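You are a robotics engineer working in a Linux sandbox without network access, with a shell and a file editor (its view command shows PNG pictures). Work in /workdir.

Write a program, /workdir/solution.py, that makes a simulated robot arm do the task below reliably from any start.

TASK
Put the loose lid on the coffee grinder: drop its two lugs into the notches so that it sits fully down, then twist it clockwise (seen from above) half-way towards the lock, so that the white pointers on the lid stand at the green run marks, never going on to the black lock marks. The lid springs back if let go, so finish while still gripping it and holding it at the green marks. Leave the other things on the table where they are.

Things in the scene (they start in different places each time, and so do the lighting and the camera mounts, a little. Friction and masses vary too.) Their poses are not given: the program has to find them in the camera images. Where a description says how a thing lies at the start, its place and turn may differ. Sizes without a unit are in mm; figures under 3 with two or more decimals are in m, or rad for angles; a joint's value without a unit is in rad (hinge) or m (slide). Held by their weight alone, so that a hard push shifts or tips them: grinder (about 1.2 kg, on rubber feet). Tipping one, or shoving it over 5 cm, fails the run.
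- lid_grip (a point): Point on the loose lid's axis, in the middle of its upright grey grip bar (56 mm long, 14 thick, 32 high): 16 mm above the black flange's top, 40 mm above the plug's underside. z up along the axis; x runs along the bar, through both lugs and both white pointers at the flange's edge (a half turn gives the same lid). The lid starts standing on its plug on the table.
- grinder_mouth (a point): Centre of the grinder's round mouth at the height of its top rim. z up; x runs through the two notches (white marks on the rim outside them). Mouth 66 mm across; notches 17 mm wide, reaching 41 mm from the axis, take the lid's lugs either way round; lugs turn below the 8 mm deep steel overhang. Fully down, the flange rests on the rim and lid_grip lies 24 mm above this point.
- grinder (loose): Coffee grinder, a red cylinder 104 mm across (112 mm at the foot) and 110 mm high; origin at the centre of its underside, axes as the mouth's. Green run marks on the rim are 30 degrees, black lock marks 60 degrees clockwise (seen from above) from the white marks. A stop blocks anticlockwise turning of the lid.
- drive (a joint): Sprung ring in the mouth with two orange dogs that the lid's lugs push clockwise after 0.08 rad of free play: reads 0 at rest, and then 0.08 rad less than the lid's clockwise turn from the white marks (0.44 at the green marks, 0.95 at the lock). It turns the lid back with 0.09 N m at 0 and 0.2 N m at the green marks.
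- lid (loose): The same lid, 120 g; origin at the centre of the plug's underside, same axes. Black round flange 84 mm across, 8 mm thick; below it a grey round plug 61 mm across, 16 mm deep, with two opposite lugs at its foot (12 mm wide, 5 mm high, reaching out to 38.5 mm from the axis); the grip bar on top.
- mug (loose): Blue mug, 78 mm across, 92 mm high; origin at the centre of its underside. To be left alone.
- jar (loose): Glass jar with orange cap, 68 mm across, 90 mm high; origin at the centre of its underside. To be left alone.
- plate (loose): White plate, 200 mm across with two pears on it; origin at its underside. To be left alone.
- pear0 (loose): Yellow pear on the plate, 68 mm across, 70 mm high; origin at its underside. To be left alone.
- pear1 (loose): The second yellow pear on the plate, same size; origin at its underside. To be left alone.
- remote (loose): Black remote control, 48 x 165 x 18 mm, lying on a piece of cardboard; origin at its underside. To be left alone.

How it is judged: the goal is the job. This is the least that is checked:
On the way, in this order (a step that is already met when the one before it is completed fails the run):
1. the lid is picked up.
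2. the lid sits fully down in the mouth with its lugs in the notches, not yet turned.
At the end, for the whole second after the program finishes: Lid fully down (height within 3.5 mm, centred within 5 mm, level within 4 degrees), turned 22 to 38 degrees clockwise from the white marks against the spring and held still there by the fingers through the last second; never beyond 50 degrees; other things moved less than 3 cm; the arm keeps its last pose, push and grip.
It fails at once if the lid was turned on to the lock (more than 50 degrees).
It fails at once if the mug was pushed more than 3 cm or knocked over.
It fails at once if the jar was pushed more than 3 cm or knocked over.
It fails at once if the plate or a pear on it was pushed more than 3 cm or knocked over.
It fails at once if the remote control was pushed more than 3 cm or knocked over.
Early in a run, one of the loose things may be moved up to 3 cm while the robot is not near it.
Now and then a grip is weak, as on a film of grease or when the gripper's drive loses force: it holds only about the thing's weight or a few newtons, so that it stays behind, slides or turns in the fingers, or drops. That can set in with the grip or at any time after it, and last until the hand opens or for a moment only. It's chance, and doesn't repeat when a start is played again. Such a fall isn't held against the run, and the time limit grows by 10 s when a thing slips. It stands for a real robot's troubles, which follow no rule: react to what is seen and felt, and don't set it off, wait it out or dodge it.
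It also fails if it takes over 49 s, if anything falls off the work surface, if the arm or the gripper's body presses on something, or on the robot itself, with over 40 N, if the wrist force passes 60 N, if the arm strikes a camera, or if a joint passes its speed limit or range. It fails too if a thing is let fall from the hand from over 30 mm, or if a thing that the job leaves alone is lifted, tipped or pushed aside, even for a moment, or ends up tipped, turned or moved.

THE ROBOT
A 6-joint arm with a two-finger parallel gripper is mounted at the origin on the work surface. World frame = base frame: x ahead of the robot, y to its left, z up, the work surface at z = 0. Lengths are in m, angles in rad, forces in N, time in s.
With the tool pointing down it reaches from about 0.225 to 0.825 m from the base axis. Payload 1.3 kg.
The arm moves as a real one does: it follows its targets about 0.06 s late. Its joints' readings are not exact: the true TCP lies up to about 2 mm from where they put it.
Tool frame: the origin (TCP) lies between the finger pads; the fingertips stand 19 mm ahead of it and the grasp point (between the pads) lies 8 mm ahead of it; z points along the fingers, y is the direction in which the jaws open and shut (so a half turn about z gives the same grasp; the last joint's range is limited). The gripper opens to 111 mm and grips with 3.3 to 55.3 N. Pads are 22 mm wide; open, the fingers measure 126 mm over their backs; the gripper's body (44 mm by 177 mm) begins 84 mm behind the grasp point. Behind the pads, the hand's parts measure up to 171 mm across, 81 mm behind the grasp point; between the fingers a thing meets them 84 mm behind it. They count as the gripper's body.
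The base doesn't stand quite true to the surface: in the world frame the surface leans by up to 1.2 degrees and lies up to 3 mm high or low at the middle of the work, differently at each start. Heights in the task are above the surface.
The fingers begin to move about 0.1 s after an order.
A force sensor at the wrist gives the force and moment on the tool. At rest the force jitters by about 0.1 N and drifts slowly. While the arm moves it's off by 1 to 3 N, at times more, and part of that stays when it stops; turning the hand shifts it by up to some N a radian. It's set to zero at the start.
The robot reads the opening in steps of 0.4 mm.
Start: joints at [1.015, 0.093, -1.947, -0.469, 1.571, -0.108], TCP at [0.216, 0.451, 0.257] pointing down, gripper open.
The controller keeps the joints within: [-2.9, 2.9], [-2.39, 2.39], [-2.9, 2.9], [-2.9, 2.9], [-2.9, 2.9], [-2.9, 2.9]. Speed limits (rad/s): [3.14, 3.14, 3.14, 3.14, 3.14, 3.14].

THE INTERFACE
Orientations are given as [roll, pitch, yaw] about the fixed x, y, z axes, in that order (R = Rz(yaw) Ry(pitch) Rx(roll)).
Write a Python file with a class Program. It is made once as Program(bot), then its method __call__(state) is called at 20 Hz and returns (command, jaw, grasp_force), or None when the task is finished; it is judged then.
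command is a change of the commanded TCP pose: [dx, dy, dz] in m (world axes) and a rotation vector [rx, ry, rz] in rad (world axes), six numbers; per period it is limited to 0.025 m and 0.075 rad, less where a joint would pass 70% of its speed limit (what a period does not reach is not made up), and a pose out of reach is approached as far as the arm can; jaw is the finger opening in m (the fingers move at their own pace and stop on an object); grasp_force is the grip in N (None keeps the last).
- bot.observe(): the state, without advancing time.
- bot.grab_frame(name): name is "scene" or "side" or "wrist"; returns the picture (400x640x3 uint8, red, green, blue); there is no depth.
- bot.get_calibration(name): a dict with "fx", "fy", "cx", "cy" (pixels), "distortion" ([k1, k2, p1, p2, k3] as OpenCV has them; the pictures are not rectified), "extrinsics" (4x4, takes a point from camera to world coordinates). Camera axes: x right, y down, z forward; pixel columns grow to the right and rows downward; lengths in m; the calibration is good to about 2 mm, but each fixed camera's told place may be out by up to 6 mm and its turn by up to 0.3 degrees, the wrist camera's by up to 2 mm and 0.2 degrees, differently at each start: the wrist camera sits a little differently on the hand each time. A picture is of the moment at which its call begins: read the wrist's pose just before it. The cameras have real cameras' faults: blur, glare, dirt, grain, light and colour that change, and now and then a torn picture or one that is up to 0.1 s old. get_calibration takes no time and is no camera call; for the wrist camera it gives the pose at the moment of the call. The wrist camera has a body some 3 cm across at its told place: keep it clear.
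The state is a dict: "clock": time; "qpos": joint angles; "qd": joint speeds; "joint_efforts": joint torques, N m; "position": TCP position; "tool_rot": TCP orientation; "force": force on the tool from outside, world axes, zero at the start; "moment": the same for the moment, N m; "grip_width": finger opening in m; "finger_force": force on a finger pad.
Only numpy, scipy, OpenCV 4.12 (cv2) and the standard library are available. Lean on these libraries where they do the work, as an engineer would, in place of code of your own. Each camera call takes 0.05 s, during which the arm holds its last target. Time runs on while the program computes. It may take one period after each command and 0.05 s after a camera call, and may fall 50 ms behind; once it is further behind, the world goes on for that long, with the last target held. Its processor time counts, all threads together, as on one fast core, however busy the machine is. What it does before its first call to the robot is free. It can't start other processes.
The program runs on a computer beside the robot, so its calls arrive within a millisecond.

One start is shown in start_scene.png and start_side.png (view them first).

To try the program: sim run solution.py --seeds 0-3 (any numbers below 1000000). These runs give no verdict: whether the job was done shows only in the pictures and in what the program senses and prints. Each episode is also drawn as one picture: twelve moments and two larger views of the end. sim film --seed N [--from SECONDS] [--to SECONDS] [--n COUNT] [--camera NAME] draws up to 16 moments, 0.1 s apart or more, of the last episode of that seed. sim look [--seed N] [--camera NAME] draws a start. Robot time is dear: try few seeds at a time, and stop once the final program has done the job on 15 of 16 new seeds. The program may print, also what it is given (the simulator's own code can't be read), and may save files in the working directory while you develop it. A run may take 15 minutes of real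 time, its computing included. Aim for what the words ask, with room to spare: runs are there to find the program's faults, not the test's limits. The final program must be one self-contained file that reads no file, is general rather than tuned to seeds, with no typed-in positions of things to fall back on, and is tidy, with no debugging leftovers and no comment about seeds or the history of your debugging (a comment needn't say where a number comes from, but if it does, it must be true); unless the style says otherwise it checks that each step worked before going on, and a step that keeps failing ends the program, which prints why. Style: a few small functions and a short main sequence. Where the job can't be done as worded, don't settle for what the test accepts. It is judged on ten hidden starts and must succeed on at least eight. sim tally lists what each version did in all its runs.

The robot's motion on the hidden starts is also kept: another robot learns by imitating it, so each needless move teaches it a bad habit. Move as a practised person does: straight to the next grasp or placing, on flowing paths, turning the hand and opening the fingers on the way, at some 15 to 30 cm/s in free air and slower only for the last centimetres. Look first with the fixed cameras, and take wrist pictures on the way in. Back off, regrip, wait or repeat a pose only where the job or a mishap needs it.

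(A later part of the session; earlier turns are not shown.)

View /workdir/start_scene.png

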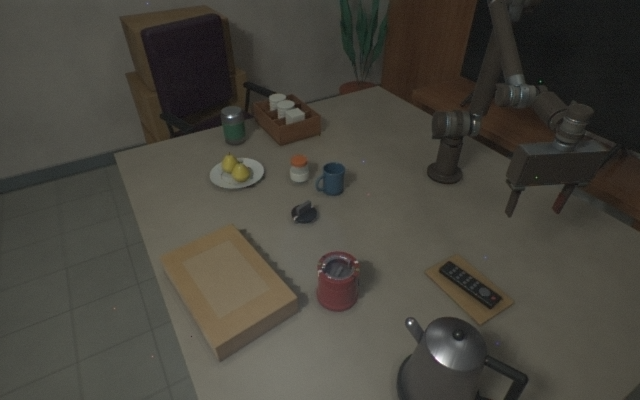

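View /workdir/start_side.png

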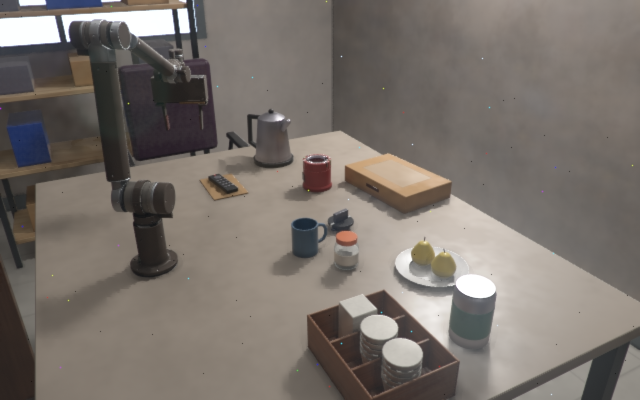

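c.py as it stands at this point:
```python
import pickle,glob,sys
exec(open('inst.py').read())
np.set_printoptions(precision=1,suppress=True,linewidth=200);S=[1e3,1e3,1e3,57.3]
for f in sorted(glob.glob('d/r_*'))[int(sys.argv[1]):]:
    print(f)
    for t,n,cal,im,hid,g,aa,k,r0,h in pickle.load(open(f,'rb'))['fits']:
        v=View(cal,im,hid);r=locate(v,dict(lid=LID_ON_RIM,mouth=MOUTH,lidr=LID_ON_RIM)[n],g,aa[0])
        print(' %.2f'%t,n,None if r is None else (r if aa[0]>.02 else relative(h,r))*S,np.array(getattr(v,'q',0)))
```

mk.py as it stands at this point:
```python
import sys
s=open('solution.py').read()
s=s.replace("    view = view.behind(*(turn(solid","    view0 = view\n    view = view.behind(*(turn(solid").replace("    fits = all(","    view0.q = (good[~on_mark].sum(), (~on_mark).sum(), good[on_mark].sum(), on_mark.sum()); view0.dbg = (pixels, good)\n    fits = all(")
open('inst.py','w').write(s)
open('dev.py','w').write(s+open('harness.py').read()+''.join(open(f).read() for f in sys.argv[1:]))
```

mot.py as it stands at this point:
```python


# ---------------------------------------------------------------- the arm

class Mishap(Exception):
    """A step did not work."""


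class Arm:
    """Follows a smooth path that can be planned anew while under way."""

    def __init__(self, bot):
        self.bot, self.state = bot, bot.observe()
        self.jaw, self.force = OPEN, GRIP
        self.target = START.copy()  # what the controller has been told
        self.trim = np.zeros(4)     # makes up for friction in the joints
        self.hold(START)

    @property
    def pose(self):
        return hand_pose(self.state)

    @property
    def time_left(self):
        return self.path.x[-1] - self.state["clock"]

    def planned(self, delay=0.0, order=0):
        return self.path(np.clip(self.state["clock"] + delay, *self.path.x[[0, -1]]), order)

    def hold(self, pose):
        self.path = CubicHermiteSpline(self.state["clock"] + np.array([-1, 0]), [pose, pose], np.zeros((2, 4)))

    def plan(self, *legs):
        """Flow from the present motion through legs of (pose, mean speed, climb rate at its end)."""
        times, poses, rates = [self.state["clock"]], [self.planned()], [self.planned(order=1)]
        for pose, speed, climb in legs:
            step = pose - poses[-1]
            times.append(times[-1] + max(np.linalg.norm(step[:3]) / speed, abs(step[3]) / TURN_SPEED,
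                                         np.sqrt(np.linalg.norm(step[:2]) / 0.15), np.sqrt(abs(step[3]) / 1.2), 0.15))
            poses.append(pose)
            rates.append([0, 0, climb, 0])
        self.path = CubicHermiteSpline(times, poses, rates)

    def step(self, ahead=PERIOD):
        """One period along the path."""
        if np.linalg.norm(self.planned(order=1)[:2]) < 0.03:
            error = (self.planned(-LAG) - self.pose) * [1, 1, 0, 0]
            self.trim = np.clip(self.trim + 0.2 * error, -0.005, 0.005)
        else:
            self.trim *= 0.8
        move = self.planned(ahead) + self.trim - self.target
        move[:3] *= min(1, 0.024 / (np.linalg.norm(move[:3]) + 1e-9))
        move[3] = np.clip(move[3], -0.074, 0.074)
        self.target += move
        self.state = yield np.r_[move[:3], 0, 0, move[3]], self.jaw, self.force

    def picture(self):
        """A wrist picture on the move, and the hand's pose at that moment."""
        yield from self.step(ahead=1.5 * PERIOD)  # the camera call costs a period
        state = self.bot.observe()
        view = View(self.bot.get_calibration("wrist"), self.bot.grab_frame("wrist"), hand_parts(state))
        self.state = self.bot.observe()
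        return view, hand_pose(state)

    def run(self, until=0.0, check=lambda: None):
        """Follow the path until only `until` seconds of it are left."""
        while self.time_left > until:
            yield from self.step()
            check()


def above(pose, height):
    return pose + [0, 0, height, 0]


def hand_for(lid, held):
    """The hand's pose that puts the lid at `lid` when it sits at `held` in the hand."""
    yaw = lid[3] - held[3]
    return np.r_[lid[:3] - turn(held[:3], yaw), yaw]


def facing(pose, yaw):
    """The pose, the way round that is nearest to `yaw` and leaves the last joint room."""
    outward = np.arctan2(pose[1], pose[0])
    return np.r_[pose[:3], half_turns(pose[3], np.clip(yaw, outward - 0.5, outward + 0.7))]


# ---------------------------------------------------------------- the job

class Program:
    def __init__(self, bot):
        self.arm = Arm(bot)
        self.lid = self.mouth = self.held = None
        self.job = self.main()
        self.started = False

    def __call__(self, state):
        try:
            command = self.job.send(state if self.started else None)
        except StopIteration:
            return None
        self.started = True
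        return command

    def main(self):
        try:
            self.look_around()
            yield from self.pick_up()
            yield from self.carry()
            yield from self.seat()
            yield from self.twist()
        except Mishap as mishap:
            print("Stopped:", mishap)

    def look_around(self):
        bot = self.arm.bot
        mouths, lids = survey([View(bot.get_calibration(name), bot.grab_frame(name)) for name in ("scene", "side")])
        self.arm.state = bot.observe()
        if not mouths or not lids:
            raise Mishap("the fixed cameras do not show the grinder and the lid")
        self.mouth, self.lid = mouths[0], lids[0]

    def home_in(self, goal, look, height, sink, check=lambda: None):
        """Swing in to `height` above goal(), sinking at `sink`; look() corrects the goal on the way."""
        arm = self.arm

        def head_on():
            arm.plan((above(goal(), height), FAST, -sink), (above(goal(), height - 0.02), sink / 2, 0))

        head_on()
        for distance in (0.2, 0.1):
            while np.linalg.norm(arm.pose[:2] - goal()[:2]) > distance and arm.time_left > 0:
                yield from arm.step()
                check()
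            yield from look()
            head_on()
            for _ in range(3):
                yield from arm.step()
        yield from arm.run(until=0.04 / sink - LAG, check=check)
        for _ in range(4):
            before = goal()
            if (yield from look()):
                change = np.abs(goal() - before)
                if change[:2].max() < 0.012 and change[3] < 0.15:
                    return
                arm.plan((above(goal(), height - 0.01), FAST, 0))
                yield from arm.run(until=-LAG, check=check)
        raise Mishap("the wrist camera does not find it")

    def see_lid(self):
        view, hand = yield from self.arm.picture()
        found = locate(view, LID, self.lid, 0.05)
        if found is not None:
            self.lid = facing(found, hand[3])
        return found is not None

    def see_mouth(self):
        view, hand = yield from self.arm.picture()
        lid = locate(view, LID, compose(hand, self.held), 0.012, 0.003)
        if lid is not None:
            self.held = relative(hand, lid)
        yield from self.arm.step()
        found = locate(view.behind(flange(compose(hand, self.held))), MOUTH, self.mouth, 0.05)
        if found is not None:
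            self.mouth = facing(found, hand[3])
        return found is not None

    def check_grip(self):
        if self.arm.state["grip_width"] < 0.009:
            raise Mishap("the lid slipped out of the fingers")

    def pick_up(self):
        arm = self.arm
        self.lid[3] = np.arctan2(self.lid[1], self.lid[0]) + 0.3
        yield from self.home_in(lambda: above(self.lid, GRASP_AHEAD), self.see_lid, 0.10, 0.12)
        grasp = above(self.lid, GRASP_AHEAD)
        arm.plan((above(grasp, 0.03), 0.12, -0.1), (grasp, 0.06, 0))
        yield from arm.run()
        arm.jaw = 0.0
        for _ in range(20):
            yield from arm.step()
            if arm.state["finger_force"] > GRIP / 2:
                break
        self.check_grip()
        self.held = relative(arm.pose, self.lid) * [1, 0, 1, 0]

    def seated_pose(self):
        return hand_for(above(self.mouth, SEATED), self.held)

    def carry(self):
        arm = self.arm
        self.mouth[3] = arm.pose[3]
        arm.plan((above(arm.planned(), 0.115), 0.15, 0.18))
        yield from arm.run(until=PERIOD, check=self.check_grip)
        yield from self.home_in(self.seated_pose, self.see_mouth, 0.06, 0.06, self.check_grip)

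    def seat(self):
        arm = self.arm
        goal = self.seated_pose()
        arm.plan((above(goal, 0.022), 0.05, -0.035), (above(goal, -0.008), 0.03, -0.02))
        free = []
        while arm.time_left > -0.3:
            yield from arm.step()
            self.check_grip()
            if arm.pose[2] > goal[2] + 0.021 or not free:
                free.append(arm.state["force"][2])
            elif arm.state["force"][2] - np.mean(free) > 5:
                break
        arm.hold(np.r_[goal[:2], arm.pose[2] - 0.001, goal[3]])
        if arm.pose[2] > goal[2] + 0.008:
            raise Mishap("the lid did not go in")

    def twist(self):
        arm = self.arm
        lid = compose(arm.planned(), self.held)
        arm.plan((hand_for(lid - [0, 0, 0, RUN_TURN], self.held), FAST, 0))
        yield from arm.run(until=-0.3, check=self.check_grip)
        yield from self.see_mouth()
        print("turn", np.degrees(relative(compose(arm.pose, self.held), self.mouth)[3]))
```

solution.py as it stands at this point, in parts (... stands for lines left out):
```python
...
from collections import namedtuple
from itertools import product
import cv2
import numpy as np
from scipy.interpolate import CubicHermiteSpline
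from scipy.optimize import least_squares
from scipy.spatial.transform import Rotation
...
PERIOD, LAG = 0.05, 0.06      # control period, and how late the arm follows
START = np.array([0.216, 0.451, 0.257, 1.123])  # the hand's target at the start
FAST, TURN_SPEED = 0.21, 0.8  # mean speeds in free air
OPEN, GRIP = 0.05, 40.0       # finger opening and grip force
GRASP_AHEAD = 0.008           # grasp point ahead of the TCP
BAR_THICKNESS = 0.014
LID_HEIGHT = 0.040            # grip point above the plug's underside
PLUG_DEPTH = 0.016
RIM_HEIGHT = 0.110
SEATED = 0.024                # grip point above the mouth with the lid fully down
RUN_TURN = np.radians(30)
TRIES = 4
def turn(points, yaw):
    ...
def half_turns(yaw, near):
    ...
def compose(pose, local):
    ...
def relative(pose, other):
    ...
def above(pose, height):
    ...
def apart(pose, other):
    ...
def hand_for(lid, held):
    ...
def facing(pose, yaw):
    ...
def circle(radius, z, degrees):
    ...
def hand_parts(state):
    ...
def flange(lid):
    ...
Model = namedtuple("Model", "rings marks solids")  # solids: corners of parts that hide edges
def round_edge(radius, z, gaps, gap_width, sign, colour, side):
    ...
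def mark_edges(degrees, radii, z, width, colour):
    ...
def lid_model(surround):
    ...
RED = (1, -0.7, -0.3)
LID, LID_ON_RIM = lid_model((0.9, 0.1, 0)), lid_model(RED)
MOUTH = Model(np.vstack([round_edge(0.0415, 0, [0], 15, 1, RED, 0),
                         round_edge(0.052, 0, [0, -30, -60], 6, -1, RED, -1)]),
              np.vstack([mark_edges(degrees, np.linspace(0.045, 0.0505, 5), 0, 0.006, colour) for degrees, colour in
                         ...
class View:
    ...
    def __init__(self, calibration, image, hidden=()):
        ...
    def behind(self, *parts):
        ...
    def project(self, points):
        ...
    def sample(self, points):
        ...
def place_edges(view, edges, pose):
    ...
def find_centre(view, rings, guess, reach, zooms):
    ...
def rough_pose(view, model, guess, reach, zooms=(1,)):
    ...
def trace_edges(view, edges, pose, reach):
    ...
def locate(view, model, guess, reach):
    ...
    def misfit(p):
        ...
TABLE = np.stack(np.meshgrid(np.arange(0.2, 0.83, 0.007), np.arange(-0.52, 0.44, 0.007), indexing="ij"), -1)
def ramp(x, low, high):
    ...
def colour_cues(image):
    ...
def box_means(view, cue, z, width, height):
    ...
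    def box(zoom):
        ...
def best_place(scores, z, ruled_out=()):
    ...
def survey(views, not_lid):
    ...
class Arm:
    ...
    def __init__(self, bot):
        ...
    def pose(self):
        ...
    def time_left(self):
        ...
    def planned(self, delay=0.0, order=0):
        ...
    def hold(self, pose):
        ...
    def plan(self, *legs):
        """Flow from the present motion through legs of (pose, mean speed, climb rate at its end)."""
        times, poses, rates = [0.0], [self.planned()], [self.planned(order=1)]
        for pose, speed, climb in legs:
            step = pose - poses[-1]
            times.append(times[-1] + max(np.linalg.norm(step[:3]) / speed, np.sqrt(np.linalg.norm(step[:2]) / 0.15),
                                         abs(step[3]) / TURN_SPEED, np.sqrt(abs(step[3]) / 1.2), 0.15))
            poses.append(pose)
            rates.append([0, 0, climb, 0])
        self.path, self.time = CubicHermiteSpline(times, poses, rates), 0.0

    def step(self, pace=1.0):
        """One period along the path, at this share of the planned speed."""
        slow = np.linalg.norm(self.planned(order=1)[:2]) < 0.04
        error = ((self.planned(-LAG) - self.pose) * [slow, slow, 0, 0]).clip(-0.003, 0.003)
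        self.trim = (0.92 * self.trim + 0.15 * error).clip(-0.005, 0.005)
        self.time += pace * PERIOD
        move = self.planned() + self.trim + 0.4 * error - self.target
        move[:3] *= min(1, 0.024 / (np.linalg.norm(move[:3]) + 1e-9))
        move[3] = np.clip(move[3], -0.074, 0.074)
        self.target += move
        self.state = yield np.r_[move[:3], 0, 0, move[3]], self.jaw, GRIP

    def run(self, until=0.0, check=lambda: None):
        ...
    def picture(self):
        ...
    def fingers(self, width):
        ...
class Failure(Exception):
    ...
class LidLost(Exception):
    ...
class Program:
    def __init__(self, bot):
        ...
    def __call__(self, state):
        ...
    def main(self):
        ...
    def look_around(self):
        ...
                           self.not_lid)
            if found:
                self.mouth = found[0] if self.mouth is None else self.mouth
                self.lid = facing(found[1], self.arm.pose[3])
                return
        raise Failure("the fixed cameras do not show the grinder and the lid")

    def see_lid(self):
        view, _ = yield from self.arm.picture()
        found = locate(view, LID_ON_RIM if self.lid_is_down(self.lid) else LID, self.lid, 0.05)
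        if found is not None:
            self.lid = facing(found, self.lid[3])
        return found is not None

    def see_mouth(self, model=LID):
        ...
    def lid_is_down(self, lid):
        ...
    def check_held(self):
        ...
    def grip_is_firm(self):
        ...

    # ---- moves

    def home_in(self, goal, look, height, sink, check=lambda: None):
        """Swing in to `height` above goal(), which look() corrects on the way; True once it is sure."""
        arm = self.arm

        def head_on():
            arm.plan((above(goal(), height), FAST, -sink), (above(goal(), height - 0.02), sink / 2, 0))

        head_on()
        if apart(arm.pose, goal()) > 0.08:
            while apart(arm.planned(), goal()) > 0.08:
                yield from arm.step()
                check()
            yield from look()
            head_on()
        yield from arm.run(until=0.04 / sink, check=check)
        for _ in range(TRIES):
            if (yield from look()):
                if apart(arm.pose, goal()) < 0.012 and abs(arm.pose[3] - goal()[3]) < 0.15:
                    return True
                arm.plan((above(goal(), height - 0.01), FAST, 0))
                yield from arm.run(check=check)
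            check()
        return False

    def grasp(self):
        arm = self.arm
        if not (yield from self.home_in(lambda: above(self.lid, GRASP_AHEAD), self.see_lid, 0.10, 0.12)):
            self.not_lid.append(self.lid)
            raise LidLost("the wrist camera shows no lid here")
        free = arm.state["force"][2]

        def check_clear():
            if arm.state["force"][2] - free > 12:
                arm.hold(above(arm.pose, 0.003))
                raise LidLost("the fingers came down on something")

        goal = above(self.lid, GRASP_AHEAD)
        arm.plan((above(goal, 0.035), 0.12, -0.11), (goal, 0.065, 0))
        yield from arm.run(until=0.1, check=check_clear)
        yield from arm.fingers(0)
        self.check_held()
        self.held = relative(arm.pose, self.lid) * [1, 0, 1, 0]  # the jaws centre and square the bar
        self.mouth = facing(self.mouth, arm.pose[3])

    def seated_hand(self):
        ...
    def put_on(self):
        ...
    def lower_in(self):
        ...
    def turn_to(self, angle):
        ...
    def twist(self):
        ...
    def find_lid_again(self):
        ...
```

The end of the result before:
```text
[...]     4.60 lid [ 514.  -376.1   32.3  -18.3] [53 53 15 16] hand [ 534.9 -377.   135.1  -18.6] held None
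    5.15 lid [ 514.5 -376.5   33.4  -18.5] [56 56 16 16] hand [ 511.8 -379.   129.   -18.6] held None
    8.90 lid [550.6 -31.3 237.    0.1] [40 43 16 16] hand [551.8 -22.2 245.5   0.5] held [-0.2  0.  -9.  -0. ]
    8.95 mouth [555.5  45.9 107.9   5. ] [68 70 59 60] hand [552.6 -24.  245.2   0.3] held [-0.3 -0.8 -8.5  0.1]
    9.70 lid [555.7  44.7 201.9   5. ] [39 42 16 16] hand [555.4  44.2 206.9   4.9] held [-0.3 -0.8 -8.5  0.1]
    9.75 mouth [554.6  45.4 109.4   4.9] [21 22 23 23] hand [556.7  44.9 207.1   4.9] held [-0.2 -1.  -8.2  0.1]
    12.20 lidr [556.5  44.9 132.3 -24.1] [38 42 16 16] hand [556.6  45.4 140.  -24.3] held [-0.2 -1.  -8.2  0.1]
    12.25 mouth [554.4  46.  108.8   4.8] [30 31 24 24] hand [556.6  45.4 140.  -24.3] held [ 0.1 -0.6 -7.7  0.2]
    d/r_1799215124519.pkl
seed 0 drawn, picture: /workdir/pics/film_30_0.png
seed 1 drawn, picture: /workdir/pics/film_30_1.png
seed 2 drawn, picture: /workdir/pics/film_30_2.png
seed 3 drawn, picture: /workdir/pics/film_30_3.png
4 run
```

```bash
cd /workdir; cat > pl.py <<'E'
import pickle,sys,glob,numpy as np,cv2
o=[]
for f in sorted(glob.glob('d/r_*'))[-int(sys.argv[1]):]:
    L=pickle.load(open(f,'rb'))['states'];t=np.array([x[0]['clock'] for x in L]);P=np.array([x[0]['position'] for x in L]);pl=np.array([x[1] for x in L])
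    v=np.r_[0,np.linalg.norm(np.diff(P,axis=0),axis=1)/np.diff(t)];e=np.linalg.norm((P-pl[:,:3])[:,:2],axis=1)
    im=np.full((220,1800,3),255,np.uint8);T=max(15,t[-1])
    for k in range(int(T)+1): cv2.line(im,(int(k*1800/T),0),(int(k*1800/T),220),(225,)*3)
    for k in range(0,220,50): cv2.line(im,(0,210-k),(1800,210-k),(225,)*3)
    for y,c in((v*500,(0,0,0)),(P[:,2]*500,(255,0,0)),(np.minimum(e,.008)*25000,(0,0,255)),(np.array([x[0]['force'][2] for x in L])*5+20,(0,160,0)),(np.unwrap([x[0]['tool_rot'][2] for x in L])*40+100,(200,0,200)),(np.array([x[0]['finger_force'] for x in L]),(0,160,255))):
        cv2.polylines(im,[np.c_[t*1800/T,210-y].astype(np.int32)],False,c,1,cv2.LINE_AA)
    cv2.putText(im,f[-8:-4],(5,15),0,.5,0);o.append(im)
cv2.imwrite('m.png',np.vstack(o))
E
python3 pl.py 4
```

View /workdir/m.png

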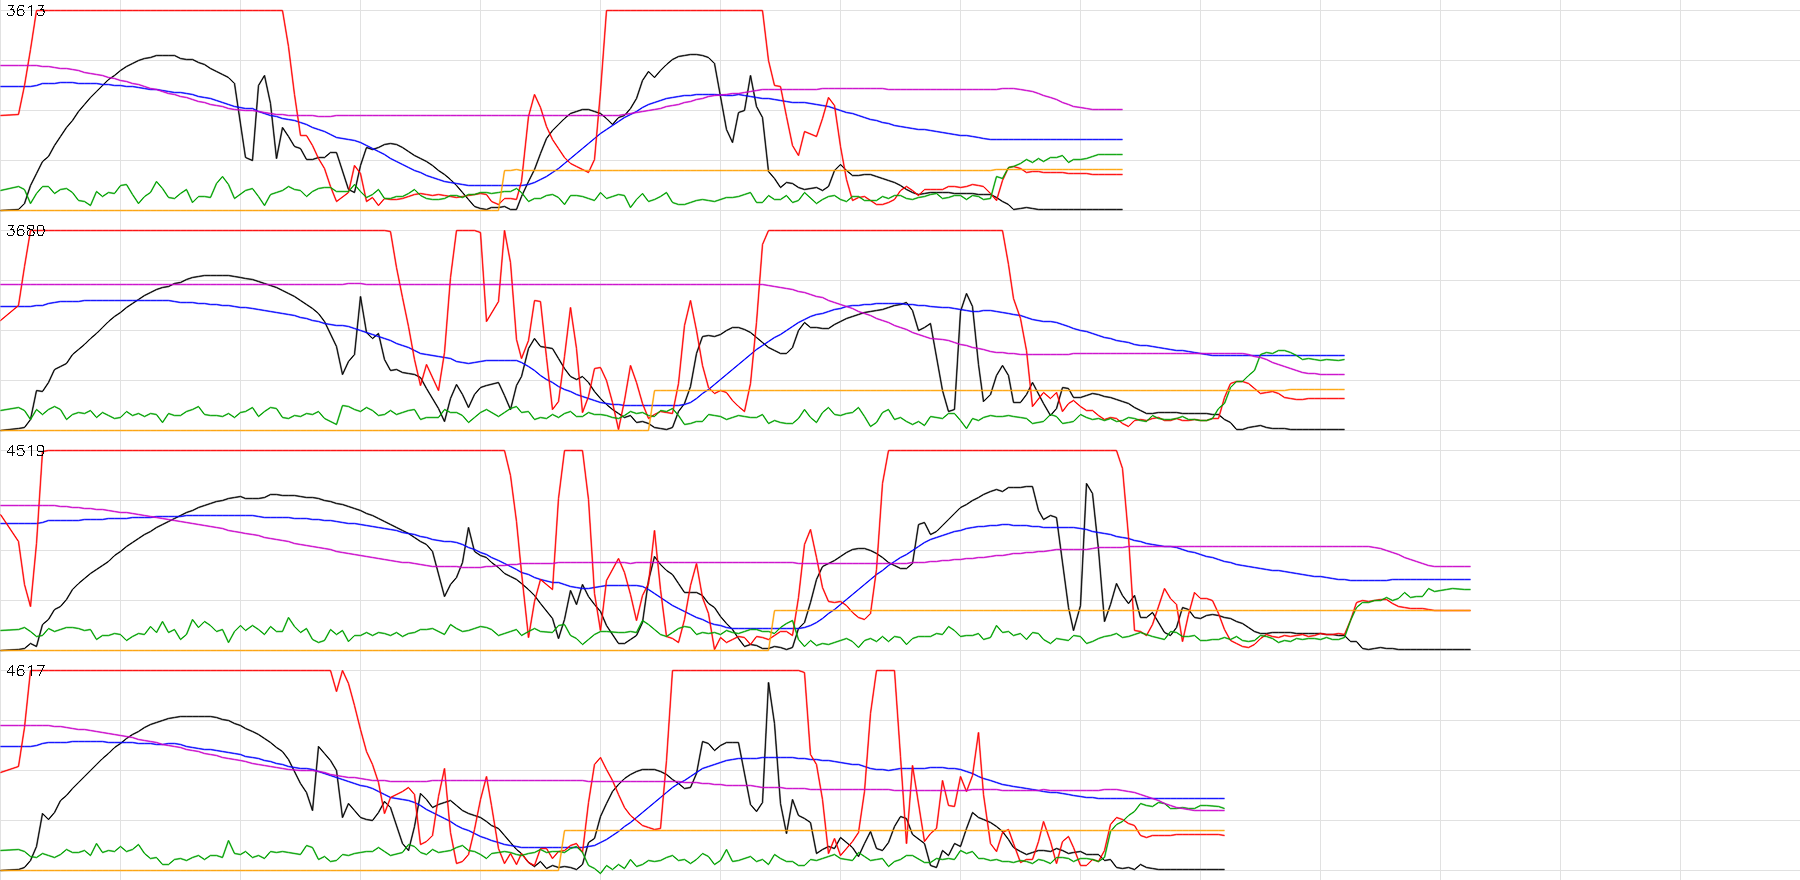

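```bash
cd /workdir; cat > c.py <<'E'
import pickle,glob,time
exec(open('inst.py').read())
np.set_printoptions(precision=0,suppress=True,linewidth=200);S=[1e3,1e3,1e3,57.3]
for f in sorted(glob.glob('d/p_*')):
    d=pickle.load(open(f,'rb'));V=[View(*d[n]) for n in('scene','side')]
    g,l=survey(V,[]);r=locate(V[0],MOUTH,g+[.02,-.015,0,0],.04);q=V[0].q;r2=locate(V[0],LID,l,.02)
    print(g*S,None if r is None else (r-g)*S,np.array(q),l*S,None if r2 is None else (r2-l)*S)
E
python3 c.py
```

```text
[612. 269. 110.  32.] None [17 86 39 60] [460.  28.  40. -11.] [ 1. -1. -0.  6.]
[524. 270. 110. -33.] None [15 86 36 60] [692. -20.  40.  66.] [-2. -4. -1.  1.]
[478. 127. 110. -27.] None [ 1 86 39 60] [593.  -4.  40.  -8.] [-1. -3. -2. -3.]
[559.  47. 110.   5.] None [ 6 85 28 60] [ 543. -365.   40.  -32.] None
[538. 129. 110. -15.] None [ 0 86 36 60] [ 693. -106.   40.   18.] [-0. -2. -0.  3.]
[629.  88. 110. -27.] None [12 85 28 60] [502. -30.  40. -20.] None
[499. 265. 110.  -8.] None [ 0 85 35 60] [ 651. -171.   40.  -30.] None
[660. 200. 110.  20.] None [10 86 40 60] [548. -18.  40.  68.] [-1. -3. -1. -0.]
[557. 233. 110. -20.] None [27 86 40 60] [ 503. -411.   40.   32.] [-1. -2. -0.  2.]
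Traceback (most recent call last):
  File "/workdir/c.py", line 6, in <module>
    g,l=survey(V,[]);r=locate(V[0],MOUTH,g+[.02,-.015,0,0],.04);q=V[0].q;r2=locate(V[0],LID,l,.02)
                                                                  ^^^^^^
AttributeError: 'View' object has no attribute 'q'
```

```bash
cd /workdir; python3 - <<'E'
s=open('solution.py').read()
s=s.replace("(0.92 * self.trim + 0.15 * error)","(0.93 * self.trim + 0.18 * error)").replace(" + self.trim + 0.4 * error - "," + self.trim - ")
s=s.replace("np.linalg.norm(step[:2]) / 0.15)","np.linalg.norm(step[:2]) / 0.11)")
a=s.index("        def head_on():");b=s.index("    def grasp(self)")
s=s[:a]+'''        def head_on():
            arm.plan((above(goal(), height), FAST, -sink), (above(goal(), 0.55 * height), sink / 2, 0))

        head_on()
        if apart(arm.pose, goal()) > 0.05:
            while apart(arm.planned(), goal()) > 0.035:
                yield from arm.step()
                check()
            yield from look()
            head_on()
        yield from arm.run(until=arm.path.x[2] - arm.path.x[1], check=check)
        for _ in range(TRIES):
            if (yield from look()):
                if apart(arm.pose, goal()) < 0.012 and abs(arm.pose[3] - goal()[3]) < 0.15:
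                    return True
                level = max(arm.planned()[2] - goal()[2] - 0.015, 0.55 * height)
                arm.plan((above(goal(), level), FAST, 0))
                yield from arm.run(check=check)
            check()
        return False

'''+s[b:]
s=s.replace('''        yield from arm.fingers(0)
        self.check_held()
''','''        arm.jaw = 0
        yield from arm.run()
        self.glance_at_grinder()
        yield from arm.fingers(0)
        self.check_held()
''').replace("arm.run(until=0.1, check=check_clear)","arm.run(until=0.15, check=check_clear)")
s=s.replace('''    def see_lid(self):''','''    def glance_at_grinder(self):
        """Follow the grinder with the scene camera if it has been shifted since it was last seen."""
        bot = self.arm.bot
        if apart(self.arm.pose, self.mouth) > 0.1:
            found = rough_pose(View(bot.get_calibration("scene"), bot.grab_frame("scene")), MOUTH, self.mouth, 0.035)
            if apart(found, self.mouth) > 0.01 and abs(found[3] - self.mouth[3]) < 0.3:
                self.mouth = found

    def see_lid(self):''')
open('solution.py','w').write(s)
E
python3 mk.py; sim run dev.py --seeds 4-11 | grep -v drawn; python3 pl.py 8
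```

View /workdir/m.png

```text
seed 4: ran (10.9 s)
  peaks (forces smoothed over 0.04 s; joint_speed as a share of its limit): {'wrist_N': 9.56, 'joint_speed': 0.37}
  printed:
    2.60 lid [501.7 -30.4  41.2 -32.7] [62 63 26 26] hand [487.  -15.1 184.3 -16.4] held None
    3.25 lid [501.7 -30.   40.8 -33. ] [54 56 16 16] hand [502.9 -31.7 147.4 -32.7] held None
    6.35 lid [600.6  62.8 216.6 -27.9] [40 42 16 16] hand [604.1  74.  225.3 -27.4] held [ 0.7 -0.  -8.6 -0. ]
    6.40 mouth [633.1  93.2 108.  -29.2] [59 61 50 50] hand [607.6  76.8 225.9 -27.3] held [ 0.5 -1.  -9.5  0.2]
    7.05 lid [635.6  97.8 205.2 -28.9] [40 42 16 16] hand [635.5  93.4 211.9 -29.3] held [ 0.5 -1.  -9.5  0.2]
    7.10 mouth [632.7  93.4 108.  -29.4] [19 20 29 29] hand [635.4  92.7 210.6 -29.5] held [ 0.8 -0.9 -9.6  0.1]
    9.55 lidr [634.   91.9 132.8 -58.4] [41 42 16 16] hand [634.4  93.3 141.7 -58.8] held [ 0.8 -0.9 -9.6  0.1]
    9.60 mouth [632.7  93.5 108.8 -29.2] [31 32 26 26] hand [634.4  93.3 141.7 -58.8] held [ 1.  -1.1 -8.9  0.5]
    d/r_1799215225652.pkl
seed 5: ran (12.2 s)
  peaks (forces smoothed over 0.04 s; joint_speed as a share of its limit): {'wrist_N': 13.65, 'joint_speed': 0.37}
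  printed:
    3.35 lid [ 707.3 -124.4   33.3   22.5] [64 64 25 25] hand [672.1 -91.2 189.6  19.2] held None
    4.20 lid [ 707.9 -124.    33.6   22.6] [54 55 16 16] hand [ 708.6 -123.   134.    22.6] held None
    7.75 lid [554.8 103.6 223.8 -11.7] [32 42 16 16] hand [552.4 109.6 230.4 -12.3] held [-0.7 -0.  -9.  -0. ]
    7.80 mouth [538.3 133.8 110.8 -15.4] [36 37 18 18] hand [552.  108.3 230.2 -13.1] held [-0.8 -1.3 -8.7 -0.1]
    8.40 lid [538.9 135.6 208.3 -15.6] [36 41 16 16] hand [538.5 135.  211.4 -15.4] held [-0.8 -1.3 -8.7 -0.1]
    8.45 mouth [537.9 133.7 109.3 -15.7] [22 22 27 27] hand [539.8 134.5 211.  -15.4] held [-0.6 -1.1 -8.6 -0.3]
    10.85 lidr [539.5 131.9 134.5 -44.9] [30 42 16 16] hand [540.2 132.7 141.8 -44.8] held [-0.6 -1.1 -8.6 -0.3]
    10.90 mouth [537.6 133.9 110.1 -15.8] [27 31 23 24] hand [540.2 132.7 141.8 -44.8] held [ 0.1 -1.  -7.3 -0.1]
    d/r_1799215227888.pkl
seed 6: ran (13.2 s)
  peaks (forces smoothed over 0.04 s; joint_speed as a share of its limit): {'wrist_N': 8.94, 'joint_speed': 0.37}
  printed:
    3.45 lid [ 635.5 -182.1   41.7   -7.4] [59 62 21 21] hand [ 628.8 -158.3  191.7  -27.2] held None
    4.15 lid [ 617.8 -192.1   40.6   -7.3] [45 53 16 16] hand [ 634.9 -183.9  147.1   -7.5] held None
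    4.75 lid [ 618.1 -192.5   40.8   -7.5] [46 53 16 16] hand [ 614.8 -198.3  124.6   -7.7] held None
    8.75 lid [508.2 230.3 232.3  -7.6] [36 42 16 16] hand [506.7 237.  238.   -7.6] held [ 0.1 -0.  -8.5 -0. ]
    8.80 mouth [495.7 268.6 114.   -9.3] [43 43 28 28] hand [508.5 236.2 237.1  -8. ] held [-0.1 -1.3 -9.3  0.1]
    9.45 lid [495.3 269.5 206.9  -9.1] [41 42 16 16] hand [496.  268.  212.2  -9.3] held [-0.1 -1.3 -9.3  0.1]
    9.50 mouth [495.2 268.1 112.6  -9.2] [22 24 27 27] hand [496.8 269.4 212.4  -9.3] held [-0.2 -1.4 -9.   0.1]
    11.85 lidr [497.  267.7 138.6 -38.2] [35 42 16 16] hand [497.8 268.8 147.3 -38.4] held [-0.2 -1.4 -9.   0.1]
    11.90 mouth [495.4 268.8 114.6  -9.1] [32 32 28 28] hand [497.8 268.8 147.3 -38.4] held [ 0.1 -1.4 -8.8  0.2]
    d/r_1799215228530.pkl
seed 7: ran (14.45 s)
  peaks (forces smoothed over 0.04 s; joint_speed as a share of its limit): {'wrist_N': 12.68, 'joint_speed': 0.37}
  printed:
    4.10 lid [ 501.  -429.4   32.5   34.7] [54 54 18 18] hand [ 488.5 -382.6  197.4   32.3] held None
    4.90 lid [ 501.8 -429.1   32.9   35. ] [58 58 16 16] hand [ 502.  -430.1  137.8   34.7] held None
    9.95 lid [572.  207.5 234.3 -15.6] [40 42 16 16] hand [573.5 212.9 239.9 -16. ] held [-0.6  0.  -8.8 -0. ]
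    10.00 mouth [586.3 245.1 115.7 -19.4] [51 53 40 40] hand [576.8 212.6 240.2 -16.5] held [-0.8 -0.3 -8.8  0.1]
    10.65 lid [589.4 243.8 211.4 -19.4] [40 41 16 16] hand [589.8 246.2 218.7 -19.5] held [-0.8 -0.3 -8.8  0.1]
    10.70 mouth [586.3 245.3 115.8 -19.6] [17 17 21 21] hand [589.4 246.5 217.4 -19.5] held [-0.7 -0.4 -8.9  0.2]
    13.10 lidr [587.8 244.5 140.5 -48.7] [40 42 16 16] hand [588.4 244.2 148.3 -49.2] held [-0.7 -0.4 -8.9  0.2]
    13.15 mouth [586.8 246.  115.9 -19.7] [31 31 30 30] hand [588.4 244.2 148.3 -49.2] held [-0.7 -0.2 -7.8  0.5]
    d/r_1799215229106.pkl
seed 8: ran (14.7 s)
  peaks (forces smoothed over 0.04 s; joint_speed as a share of its limit): {'wrist_N': 8.24, 'joint_speed': 0.37}
  printed:
    3.45 lid [ 599.6 -203.9   37.9   41.6] [63 64 22 22] hand [ 573.  -187.2  190.1   40.8] held None
    4.15 lid [ 599.7 -203.6   37.8   41.6] [53 54 18 18] hand [ 601.9 -201.7  139.6   41.7] held None
    8.15 lid [517.5 208.8 231.2  19.6] [43 43 16 16] hand [515.1 213.  236.5  19.5] held [ 1.1  0.  -8.5  0. ]
    8.20 mouth [506.2 233.2 107.9  19. ] [41 42 30 30] hand [517.3 211.3 235.7  19. ] held [ 1.4 -0.1 -8.4 -0.3]
    8.75 lid [507.8 230.8 203.3  18.7] [43 43 16 16] hand [506.3 228.7 207.9  18.9] held [ 1.4 -0.1 -8.4 -0.3]
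    8.80 mouth [506.  232.9 107.9  18.9] [24 24 22 22] hand [507.4 228.9 207.9  19. ] held [ 1.2 -0.2 -8.2 -0.2]
    Trying again: the lid did not go fully down
    10.90 lid [508.8 233.2 200.   19. ] [43 43 16 16] hand [505.8 233.  207.1  19.2] held [ 1.2 -0.2 -8.2 -0.2]
    10.95 mouth [506.1 233.  107.7  18.7] [17 17 21 21] hand [505.7 233.3 207.5  19.2] held [ 1.2 -0.4 -8.3 -0.1]
    13.35 lidr [508.2 233.3 133.4 -10.1] [37 43 16 16] hand [506.6 233.7 141.1 -10. ] held [ 1.2 -0.4 -8.3 -0.1]
    13.40 mouth [506.3 233.6 109.1  19.3] [32 32 29 29] hand [506.6 233.7 141.1 -10. ] held [ 1.6 -0.1 -7.6 -0.2]
    d/r_1799215246026.pkl
seed 9: ran (11.3 s)
  peaks (forces smoothed over 0.04 s; joint_speed as a share of its limit): {'wrist_N': 7.55, 'joint_speed': 0.38}
  printed:
    2.65 lid [534.1 -12.1  38.8  67.4] [62 62 16 16] hand [529.7  -2.7 186.1  66.9] held None
    3.15 lid [534.3 -12.   39.1  67.3] [55 56 16 16] hand [534.8 -11.5 145.1  67.5] held None
    6.55 lid [639.7 170.3 219.6  26. ] [38 43 16 16] hand [639.5 184.3 227.3  25.4] held [ 0.5  0.  -8.9  0. ]
    6.60 mouth [659.  189.5 104.9  18.5] [66 67 40 40] hand [643.3 184.3 228.   24.5] held [ -0.   -1.3 -10.1   0.1]
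    7.10 lid [659.8 196.4 198.4  19. ] [41 42 16 16] hand [661.1 193.2 207.   18.7] held [ -0.   -1.3 -10.1   0.1]
    7.15 mouth [658.3 190.1 104.9  18. ] [12 12 26 26] hand [661.5 192.4 206.3  18.6] held [  0.   -1.4 -10.2   0.1]
    9.95 lidr [659.9 189.5 129.8 -10.9] [32 43 16 16] hand [659.6 191.5 138.9 -11.4] held [  0.   -1.4 -10.2   0.1]
    10.00 mouth [657.5 190.2 105.7  18.4] [31 31 24 24] hand [659.6 191.4 138.9 -11.4] held [ 0.7 -1.8 -9.1  0.5]
    d/r_1799215245058.pkl
seed 10: ran (11.0 s)
  peaks (forces smoothed over 0.04 s; joint_speed as a share of its limit): {'wrist_N': 8.08, 'joint_speed': 0.43}
  printed:
    2.90 lid [638.4 -26.1  37.   24.5] [64 64 21 21] hand [620.9  -6.6 188.3  28. ] held None
    3.60 lid [638.8 -25.8  37.1  24.6] [55 56 16 16] hand [637.8 -20.6 137.2  24.7] held None
    6.70 lid [668.  106.7 219.8 -15.5] [43 43 16 16] hand [669.  110.8 226.8 -17.1] held [-0.1  0.  -8.9  0. ]
    6.75 mouth [674.2 131.2 107.7 -24.7] [41 41 29 29] hand [671.  109.5 226.9 -18.4] held [-0.3  0.7 -8.7 -0.1]
    7.25 lid [677.2 128.  204.3 -24.9] [42 42 16 16] hand [675.9 124.3 207.2 -25. ] held [-0.3  0.7 -8.7 -0.1]
    7.30 mouth [674.3 129.3 105.6 -24.8] [17 17 21 21] hand [676.5 124.5 207.  -25.1] held [ 0.   0.5 -8.6 -0.1]
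    9.65 lidr [676.1 129.7 133.  -53.5] [39 45 16 16] hand [675.7 129.  141.2 -53.6] held [ 0.   0.5 -8.6 -0.1]
    9.70 mouth [675.  131.5 108.6 -25.3] [31 31 24 25] hand [675.6 129.  141.2 -53.6] held [-0.3  0.8 -8.2  0.1]
    d/r_1799215244019.pkl
seed 11: ran (12.2 s)
  peaks (forces smoothed over 0.04 s; joint_speed as a share of its limit): {'wrist_N': 5.68, 'joint_speed': 0.37}
  printed:
    3.15 lid [ 420.1 -247.5   35.4  -33.7] [59 64 30 30] hand [ 414.  -184.2  191.8   -3.3] held None
    4.10 lid [ 421.3 -245.5   36.7  -33.8] [43 53 16 16] hand [ 420.2 -249.8  138.   -33.9] held None
    7.80 lid [461.1  85.4 218.7 -31.3] [40 44 16 16] hand [464.   90.  227.1 -31.3] held [ 0.3 -0.  -8.7 -0. ]
    7.85 mouth [468.6 112.2 104.2 -33. ] [39 39 28 28] hand [467.   88.4 227.7 -31.6] held [ -0.6  -1.5 -10.1  -0.1]
    8.40 lid [470.9 109.5 200.3 -33.3] [39 42 16 16] hand [470.5 108.4 206.4 -33.3] held [ -0.6  -1.5 -10.1  -0.1]
    8.45 mouth [468.3 112.4 105.2 -33.1] [15 15 21 21] hand [471.2 109.5 206.2 -33.3] held [ -0.4  -1.6 -10.3  -0.1]
    10.85 lidr [470.2 111.7 128.8 -62.6] [36 42 16 16] hand [471.1 112.8 138.  -62.5] held [ -0.4  -1.6 -10.3  -0.1]
    10.90 mouth [468.9 113.9 104.6 -33.1] [32 32 24 24] hand [471.1 112.8 138.  -62.5] held [ 0.4 -1.3 -9.2 -0.1]
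    d/r_1799215245895.pkl
8 run
```

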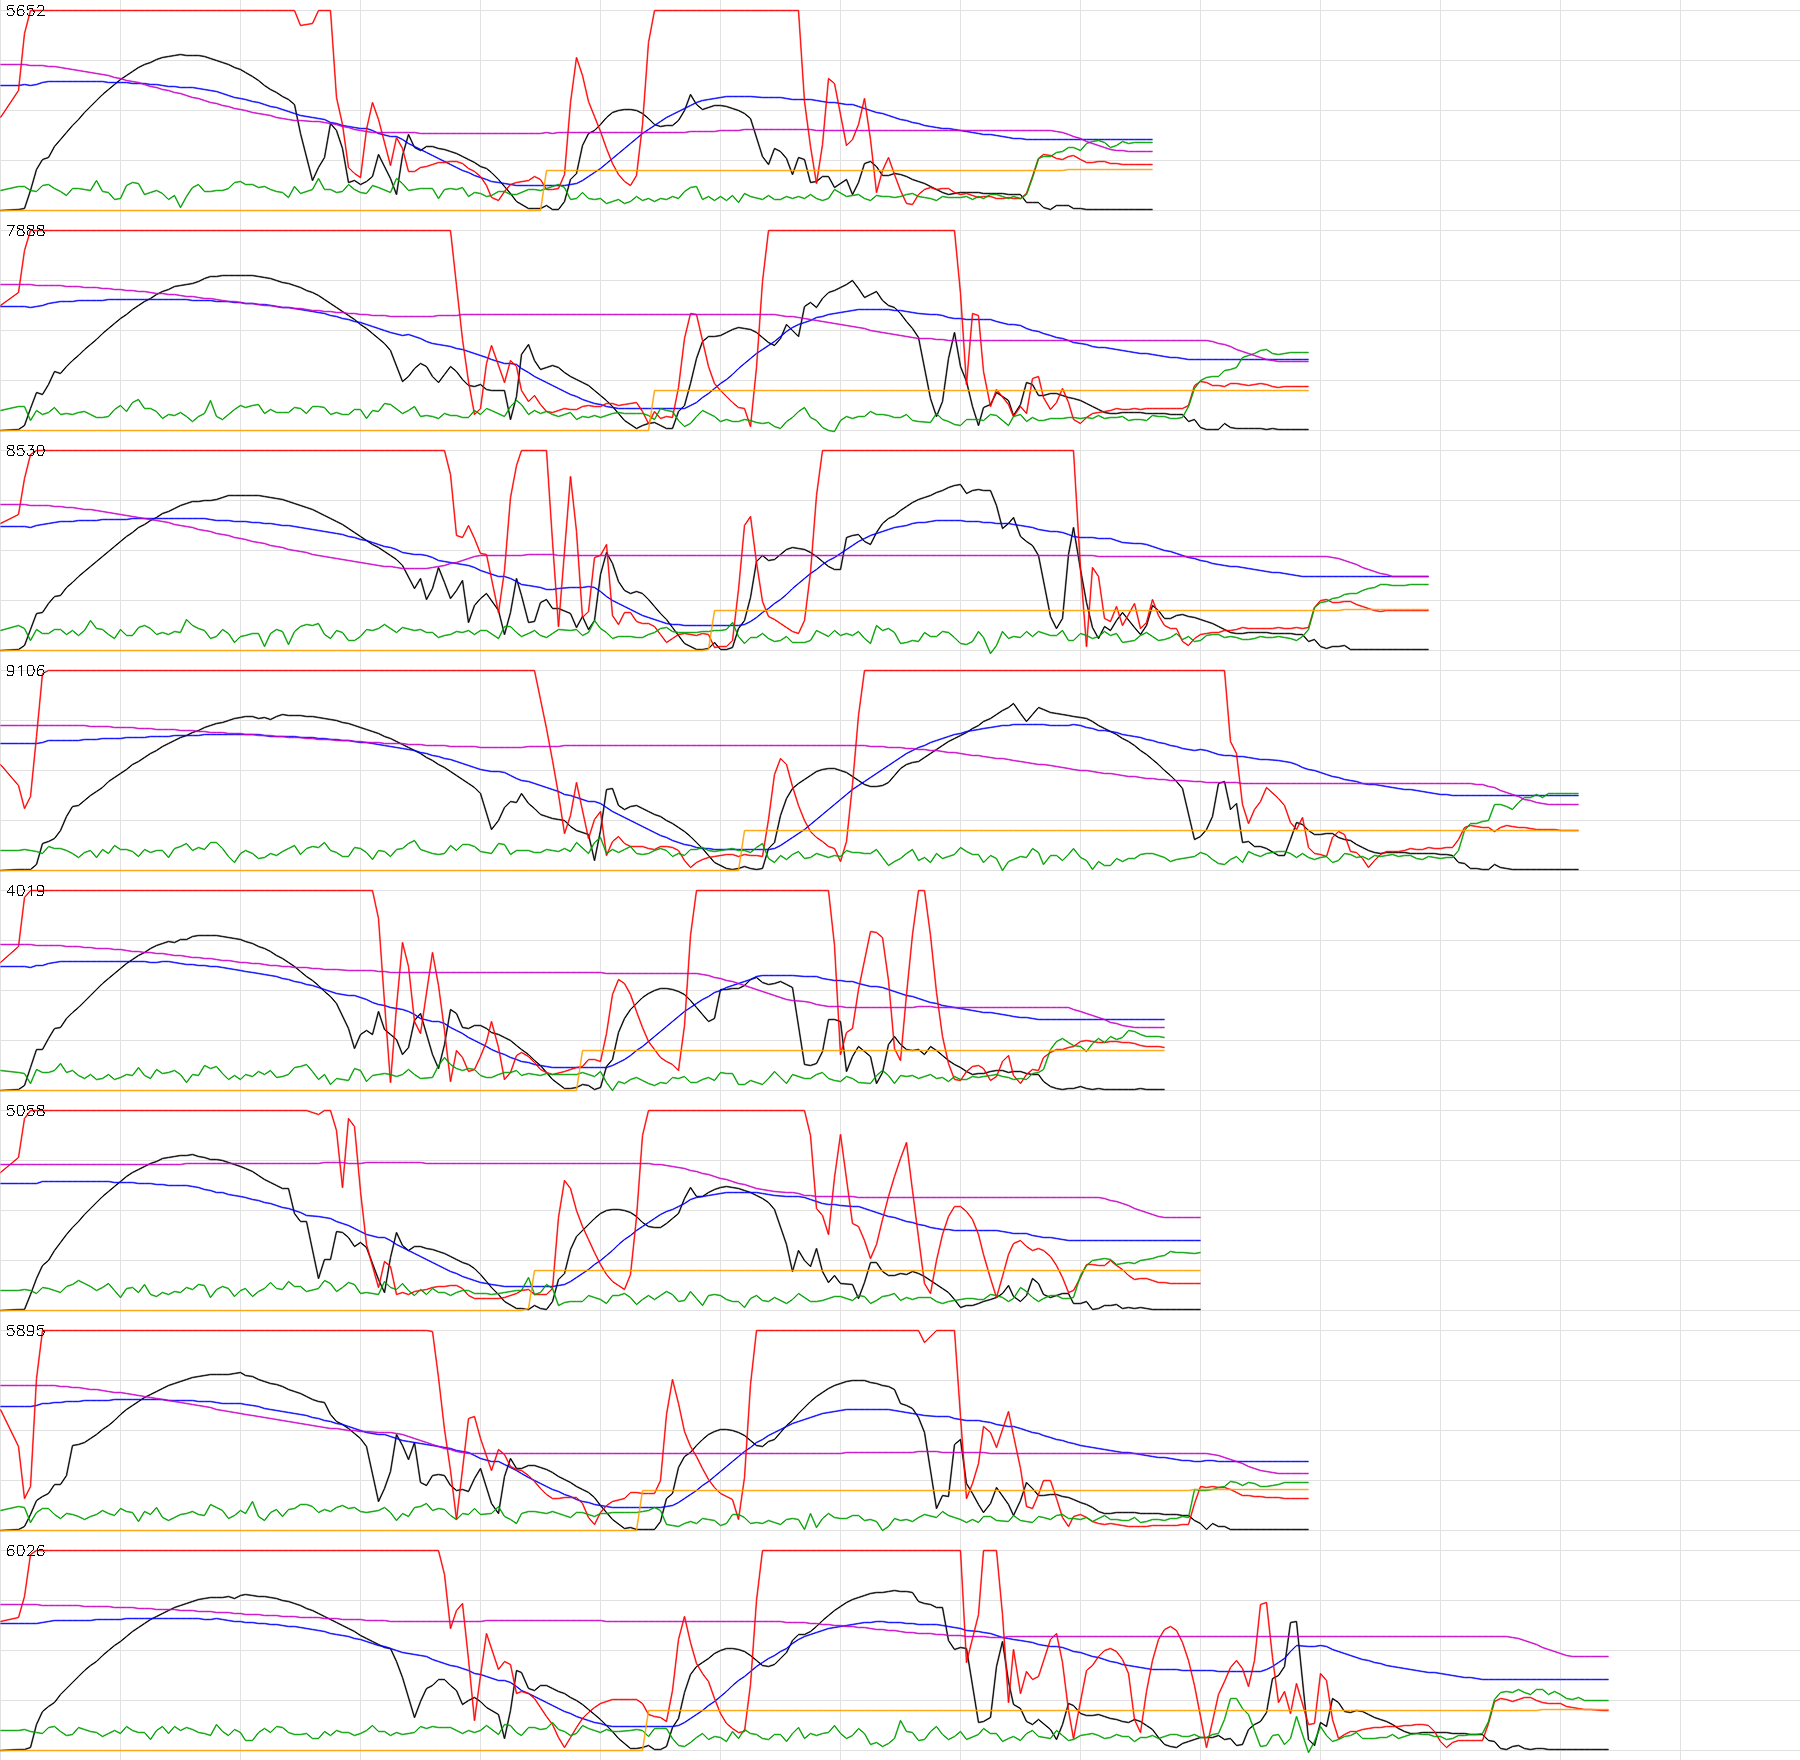

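```bash
cd /workdir; cat > c.py <<'E'
import pickle,glob,numpy as np
L=pickle.load(open(glob.glob('d/r_*6026.pkl')[0],'rb'))['states']
for k,(st,pl,tg,c) in enumerate(L):
    if 7.9<st['clock']<10.6:
        p=st['position'];a=np.arctan2(p[1],p[0]);r=np.hypot(*p[:2]);tp=L[k-1][2];pp=L[k-1][1];f=lambda q:(np.arctan2(q[1],q[0])-.43)*r*1e3
        print('%.2f plan %.1f cmd %.1f pos %.1f | rad err %.1f cmd-plan %.1f| tau %.2f qd %.3f z %.1f'%(st['clock'],f(pp),f(tp),f(p),(r-np.hypot(*pp[:2]))*1e3,(np.hypot(*tp[:2])-np.hypot(*pp[:2]))*1e3,st['joint_efforts'][0],st['qd'][0],p[2]*1e3),st['force'].round(1))
E
python3 c.py
```

```text
7.95 plan -38.5 cmd -38.6 pos -45.1 | rad err -1.3 cmd-plan 0.2| tau 1.80 qd 0.368 z 244.8 [-1.1  0.5 -1.3]
8.00 plan -30.0 cmd -30.1 pos -35.4 | rad err -1.3 cmd-plan 0.2| tau 1.45 qd 0.350 z 242.2 [-0.5  1.9 -0.2]
8.05 plan -26.2 cmd -26.3 pos -25.7 | rad err -0.6 cmd-plan 0.2| tau 0.27 qd 0.274 z 239.5 [-0.4  3.7 -1.9]
8.15 plan -22.5 cmd -22.6 pos -21.2 | rad err -0.6 cmd-plan 0.2| tau 1.81 qd -0.014 z 236.5 [-1.5  0.2 -1. ]
8.20 plan -16.1 cmd -16.2 pos -23.5 | rad err -0.5 cmd-plan 0.1| tau 1.86 qd 0.004 z 235.7 [-1.1 -0.3  0.2]
8.25 plan -10.9 cmd -10.9 pos -24.0 | rad err 0.0 cmd-plan 0.1| tau 6.17 qd 0.118 z 232.8 [ 0.5 -1.8 -0.7]
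8.30 plan -6.8 cmd -6.9 pos -17.1 | rad err 0.0 cmd-plan 0.1| tau 2.10 qd 0.252 z 228.2 [ 1.1  0.8 -0.6]
8.35 plan -3.7 cmd -3.8 pos -6.9 | rad err 0.4 cmd-plan 0.1| tau 1.57 qd 0.249 z 224.5 [-0.1  2.9 -2.3]
8.40 plan -1.6 cmd -1.6 pos -0.4 | rad err 0.9 cmd-plan 0.1| tau -0.50 qd 0.218 z 222.3 [-0.2  1.8 -1.8]
8.45 plan -0.1 cmd -0.8 pos 3.9 | rad err 1.6 cmd-plan 0.1| tau 0.07 qd 0.048 z 220.8 [-1.8  4.6 -1.3]
8.50 plan 0.7 cmd -0.6 pos 0.2 | rad err 1.4 cmd-plan 0.2| tau 1.45 qd -0.040 z 219.0 [-1.2  1.3 -2. ]
8.55 plan 1.1 cmd -0.2 pos -1.6 | rad err 1.3 cmd-plan 0.2| tau 0.76 qd -0.067 z 216.9 [-0.5  1.4 -0.8]
8.60 plan 1.2 cmd 0.4 pos -1.5 | rad err 1.0 cmd-plan 0.1| tau 1.24 qd -0.048 z 214.5 [-0.8  0.9 -0.1]
8.65 plan 1.2 cmd 0.9 pos -1.7 | rad err 0.6 cmd-plan -0.0| tau 2.18 qd -0.028 z 211.5 [-0.4  1.7 -1.3]
8.75 plan 1.2 cmd 1.4 pos -3.2 | rad err -0.4 cmd-plan -0.1| tau 1.71 qd 0.027 z 207.9 [-1.1  1.8 -1.7]
8.80 plan 1.2 cmd 2.0 pos -3.5 | rad err 0.6 cmd-plan -0.1| tau 2.03 qd 0.017 z 207.9 [-0.2  1.4 -0.2]
8.85 plan 1.2 cmd 2.6 pos -2.2 | rad err 1.0 cmd-plan -0.3| tau 1.70 qd 0.046 z 205.7 [ 0.1  1.6 -1.1]
8.90 plan 1.2 cmd 3.1 pos -0.4 | rad err 0.1 cmd-plan -0.4| tau 1.55 qd 0.035 z 201.5 [ 0.4  1.8 -2. ]
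8.95 plan 1.2 cmd 3.2 pos 1.4 | rad err -0.4 cmd-plan -0.4| tau 1.55 qd 0.029 z 197.5 [ 0.8  0.6 -1.9]
9.00 plan 1.1 cmd 3.0 pos 3.1 | rad err -0.2 cmd-plan -0.3| tau 1.58 qd 0.024 z 194.2 [-0.2  0.8 -1.1]
9.05 plan 1.1 cmd 2.5 pos 4.3 | rad err 0.2 cmd-plan -0.3| tau 1.36 qd 0.030 z 191.0 [-0.2  1.8 -0.9]
9.10 plan 1.1 cmd 1.9 pos 4.5 | rad err 0.1 cmd-plan -0.3| tau 0.16 qd 0.023 z 187.6 [-0.6  0.5 -0.7]
9.15 plan 1.1 cmd 1.2 pos 4.8 | rad err 0.1 cmd-plan -0.3| tau -1.07 qd 0.014 z 184.1 [-0.4  0.8 -1. ]
9.20 plan 1.1 cmd 0.6 pos 5.1 | rad err 0.0 cmd-plan -0.2| tau -1.80 qd 0.009 z 180.8 [-0.9  1.1 -1.7]
9.25 plan 1.1 cmd -0.0 pos 5.1 | rad err 0.1 cmd-plan -0.2| tau -1.82 qd 0.002 z 177.6 [-1.3  2.2 -1.5]
9.30 plan 1.1 cmd -0.6 pos 5.0 | rad err 0.2 cmd-plan -0.1| tau -1.80 qd -0.005 z 174.6 [-0.4  1.6 -0.9]
9.35 plan 1.1 cmd -1.1 pos 4.7 | rad err 0.2 cmd-plan -0.1| tau -1.80 qd -0.010 z 171.7 [-0.4  1.7 -1.3]
9.40 plan 1.1 cmd -1.5 pos 4.1 | rad err 0.2 cmd-plan -0.1| tau -2.35 qd -0.045 z 169.0 [ 0.1  1.8 -1.3]
9.45 plan 1.0 cmd -1.9 pos 2.2 | rad err 0.2 cmd-plan -0.1| tau -1.64 qd -0.058 z 166.6 [-1.3  1.2 -2.2]
9.50 plan 1.0 cmd -1.9 pos 0.3 | rad err 0.1 cmd-plan -0.1| tau -1.59 qd -0.047 z 164.6 [-1.5  2.5 -1.4]
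9.55 plan 1.0 cmd -1.6 pos -1.3 | rad err 0.1 cmd-plan -0.2| tau -1.53 qd -0.037 z 162.8 [-1.6  1.6 -1.5]
9.60 plan 1.0 cmd -1.0 pos -2.5 | rad err 0.0 cmd-plan -0.2| tau -1.58 qd -0.031 z 161.2 [-0.2  1.7 -1.1]
9.65 plan 1.0 cmd -0.2 pos -3.3 | rad err -0.3 cmd-plan -0.2| tau -0.69 qd -0.022 z 160.3 [-0.9  0.8 -1.8]
9.70 plan 1.0 cmd 0.5 pos -3.8 | rad err 0.0 cmd-plan -0.2| tau 0.45 qd -0.013 z 160.4 [-0.7  0.9 -1.3]
9.75 plan 1.0 cmd 1.2 pos -3.9 | rad err 0.3 cmd-plan -0.3| tau 1.71 qd -0.003 z 160.5 [-0.2  1.1 -1. ]
9.80 plan 1.0 cmd 1.8 pos -3.7 | rad err 0.3 cmd-plan -0.4| tau 1.88 qd 0.005 z 160.4 [-0.1  1.  -0.8]
9.85 plan 1.0 cmd 2.4 pos -3.3 | rad err 0.0 cmd-plan -0.5| tau 1.73 qd 0.017 z 160.0 [-0.3  1.1 -1.2]
9.90 plan 1.0 cmd 3.0 pos -2.5 | rad err -0.2 cmd-plan -0.6| tau 1.83 qd 0.026 z 159.5 [-0.3  0.9 -1.3]
9.95 plan 1.0 cmd 3.4 pos -1.5 | rad err -0.3 cmd-plan -0.5| tau 1.80 qd 0.039 z 159.3 [-0.1  1.3 -0.9]
10.00 plan 1.0 cmd 3.7 pos -0.3 | rad err -0.2 cmd-plan -0.4| tau 1.53 qd 0.039 z 159.0 [-0.5  0.9 -1.5]
10.05 plan 1.0 cmd 3.8 pos 1.0 | rad err -0.1 cmd-plan -0.4| tau 1.57 qd 0.031 z 158.8 [-0.4  1.3 -1.6]
10.10 plan 1.0 cmd 3.6 pos 2.2 | rad err 0.1 cmd-plan -0.3| tau 1.56 qd 0.027 z 158.4 [-0.9  1.1 -1. ]
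10.15 plan 1.0 cmd 3.2 pos 3.2 | rad err 0.6 cmd-plan -0.3| tau 1.57 qd 0.021 z 157.4 [-0.5  1.3 -0.7]
10.20 plan 1.0 cmd 2.7 pos 3.6 | rad err 0.9 cmd-plan -0.4| tau 1.16 qd 0.004 z 156.5 [-1.3  0.7  2.1]
10.25 plan 1.0 cmd 2.1 pos 3.6 | rad err 2.1 cmd-plan -0.5| tau 0.32 qd -0.009 z 156.4 [-0.6  0.6  6.4]
10.30 plan 1.0 cmd 1.6 pos 3.6 | rad err 2.5 cmd-plan -0.9| tau -0.37 qd -0.006 z 156.3 [-1.3  0.8  6.4]
10.35 plan 1.0 cmd 1.1 pos 3.7 | rad err 2.0 cmd-plan -1.2| tau -0.81 qd 0.001 z 156.4 [2.3 2.3 4.2]
10.40 plan 1.0 cmd 0.7 pos 3.6 | rad err -0.1 cmd-plan -1.5| tau -1.47 qd -0.003 z 156.5 [0.9 2.9 3. ]
10.45 plan 1.0 cmd 0.3 pos 3.4 | rad err -2.7 cmd-plan -1.4| tau -1.62 qd -0.004 z 156.7 [ 0.   1.4 -0.2]
10.50 plan 1.0 cmd -0.1 pos 3.2 | rad err -5.4 cmd-plan -0.8| tau -1.77 qd -0.006 z 157.5 [-1.8  1.2 -3.2]
10.55 plan 1.0 cmd -0.2 pos 2.9 | rad err -5.6 cmd-plan -0.3| tau -1.78 qd -0.013 z 161.2 [-1.4  1.2 -3.1]
```

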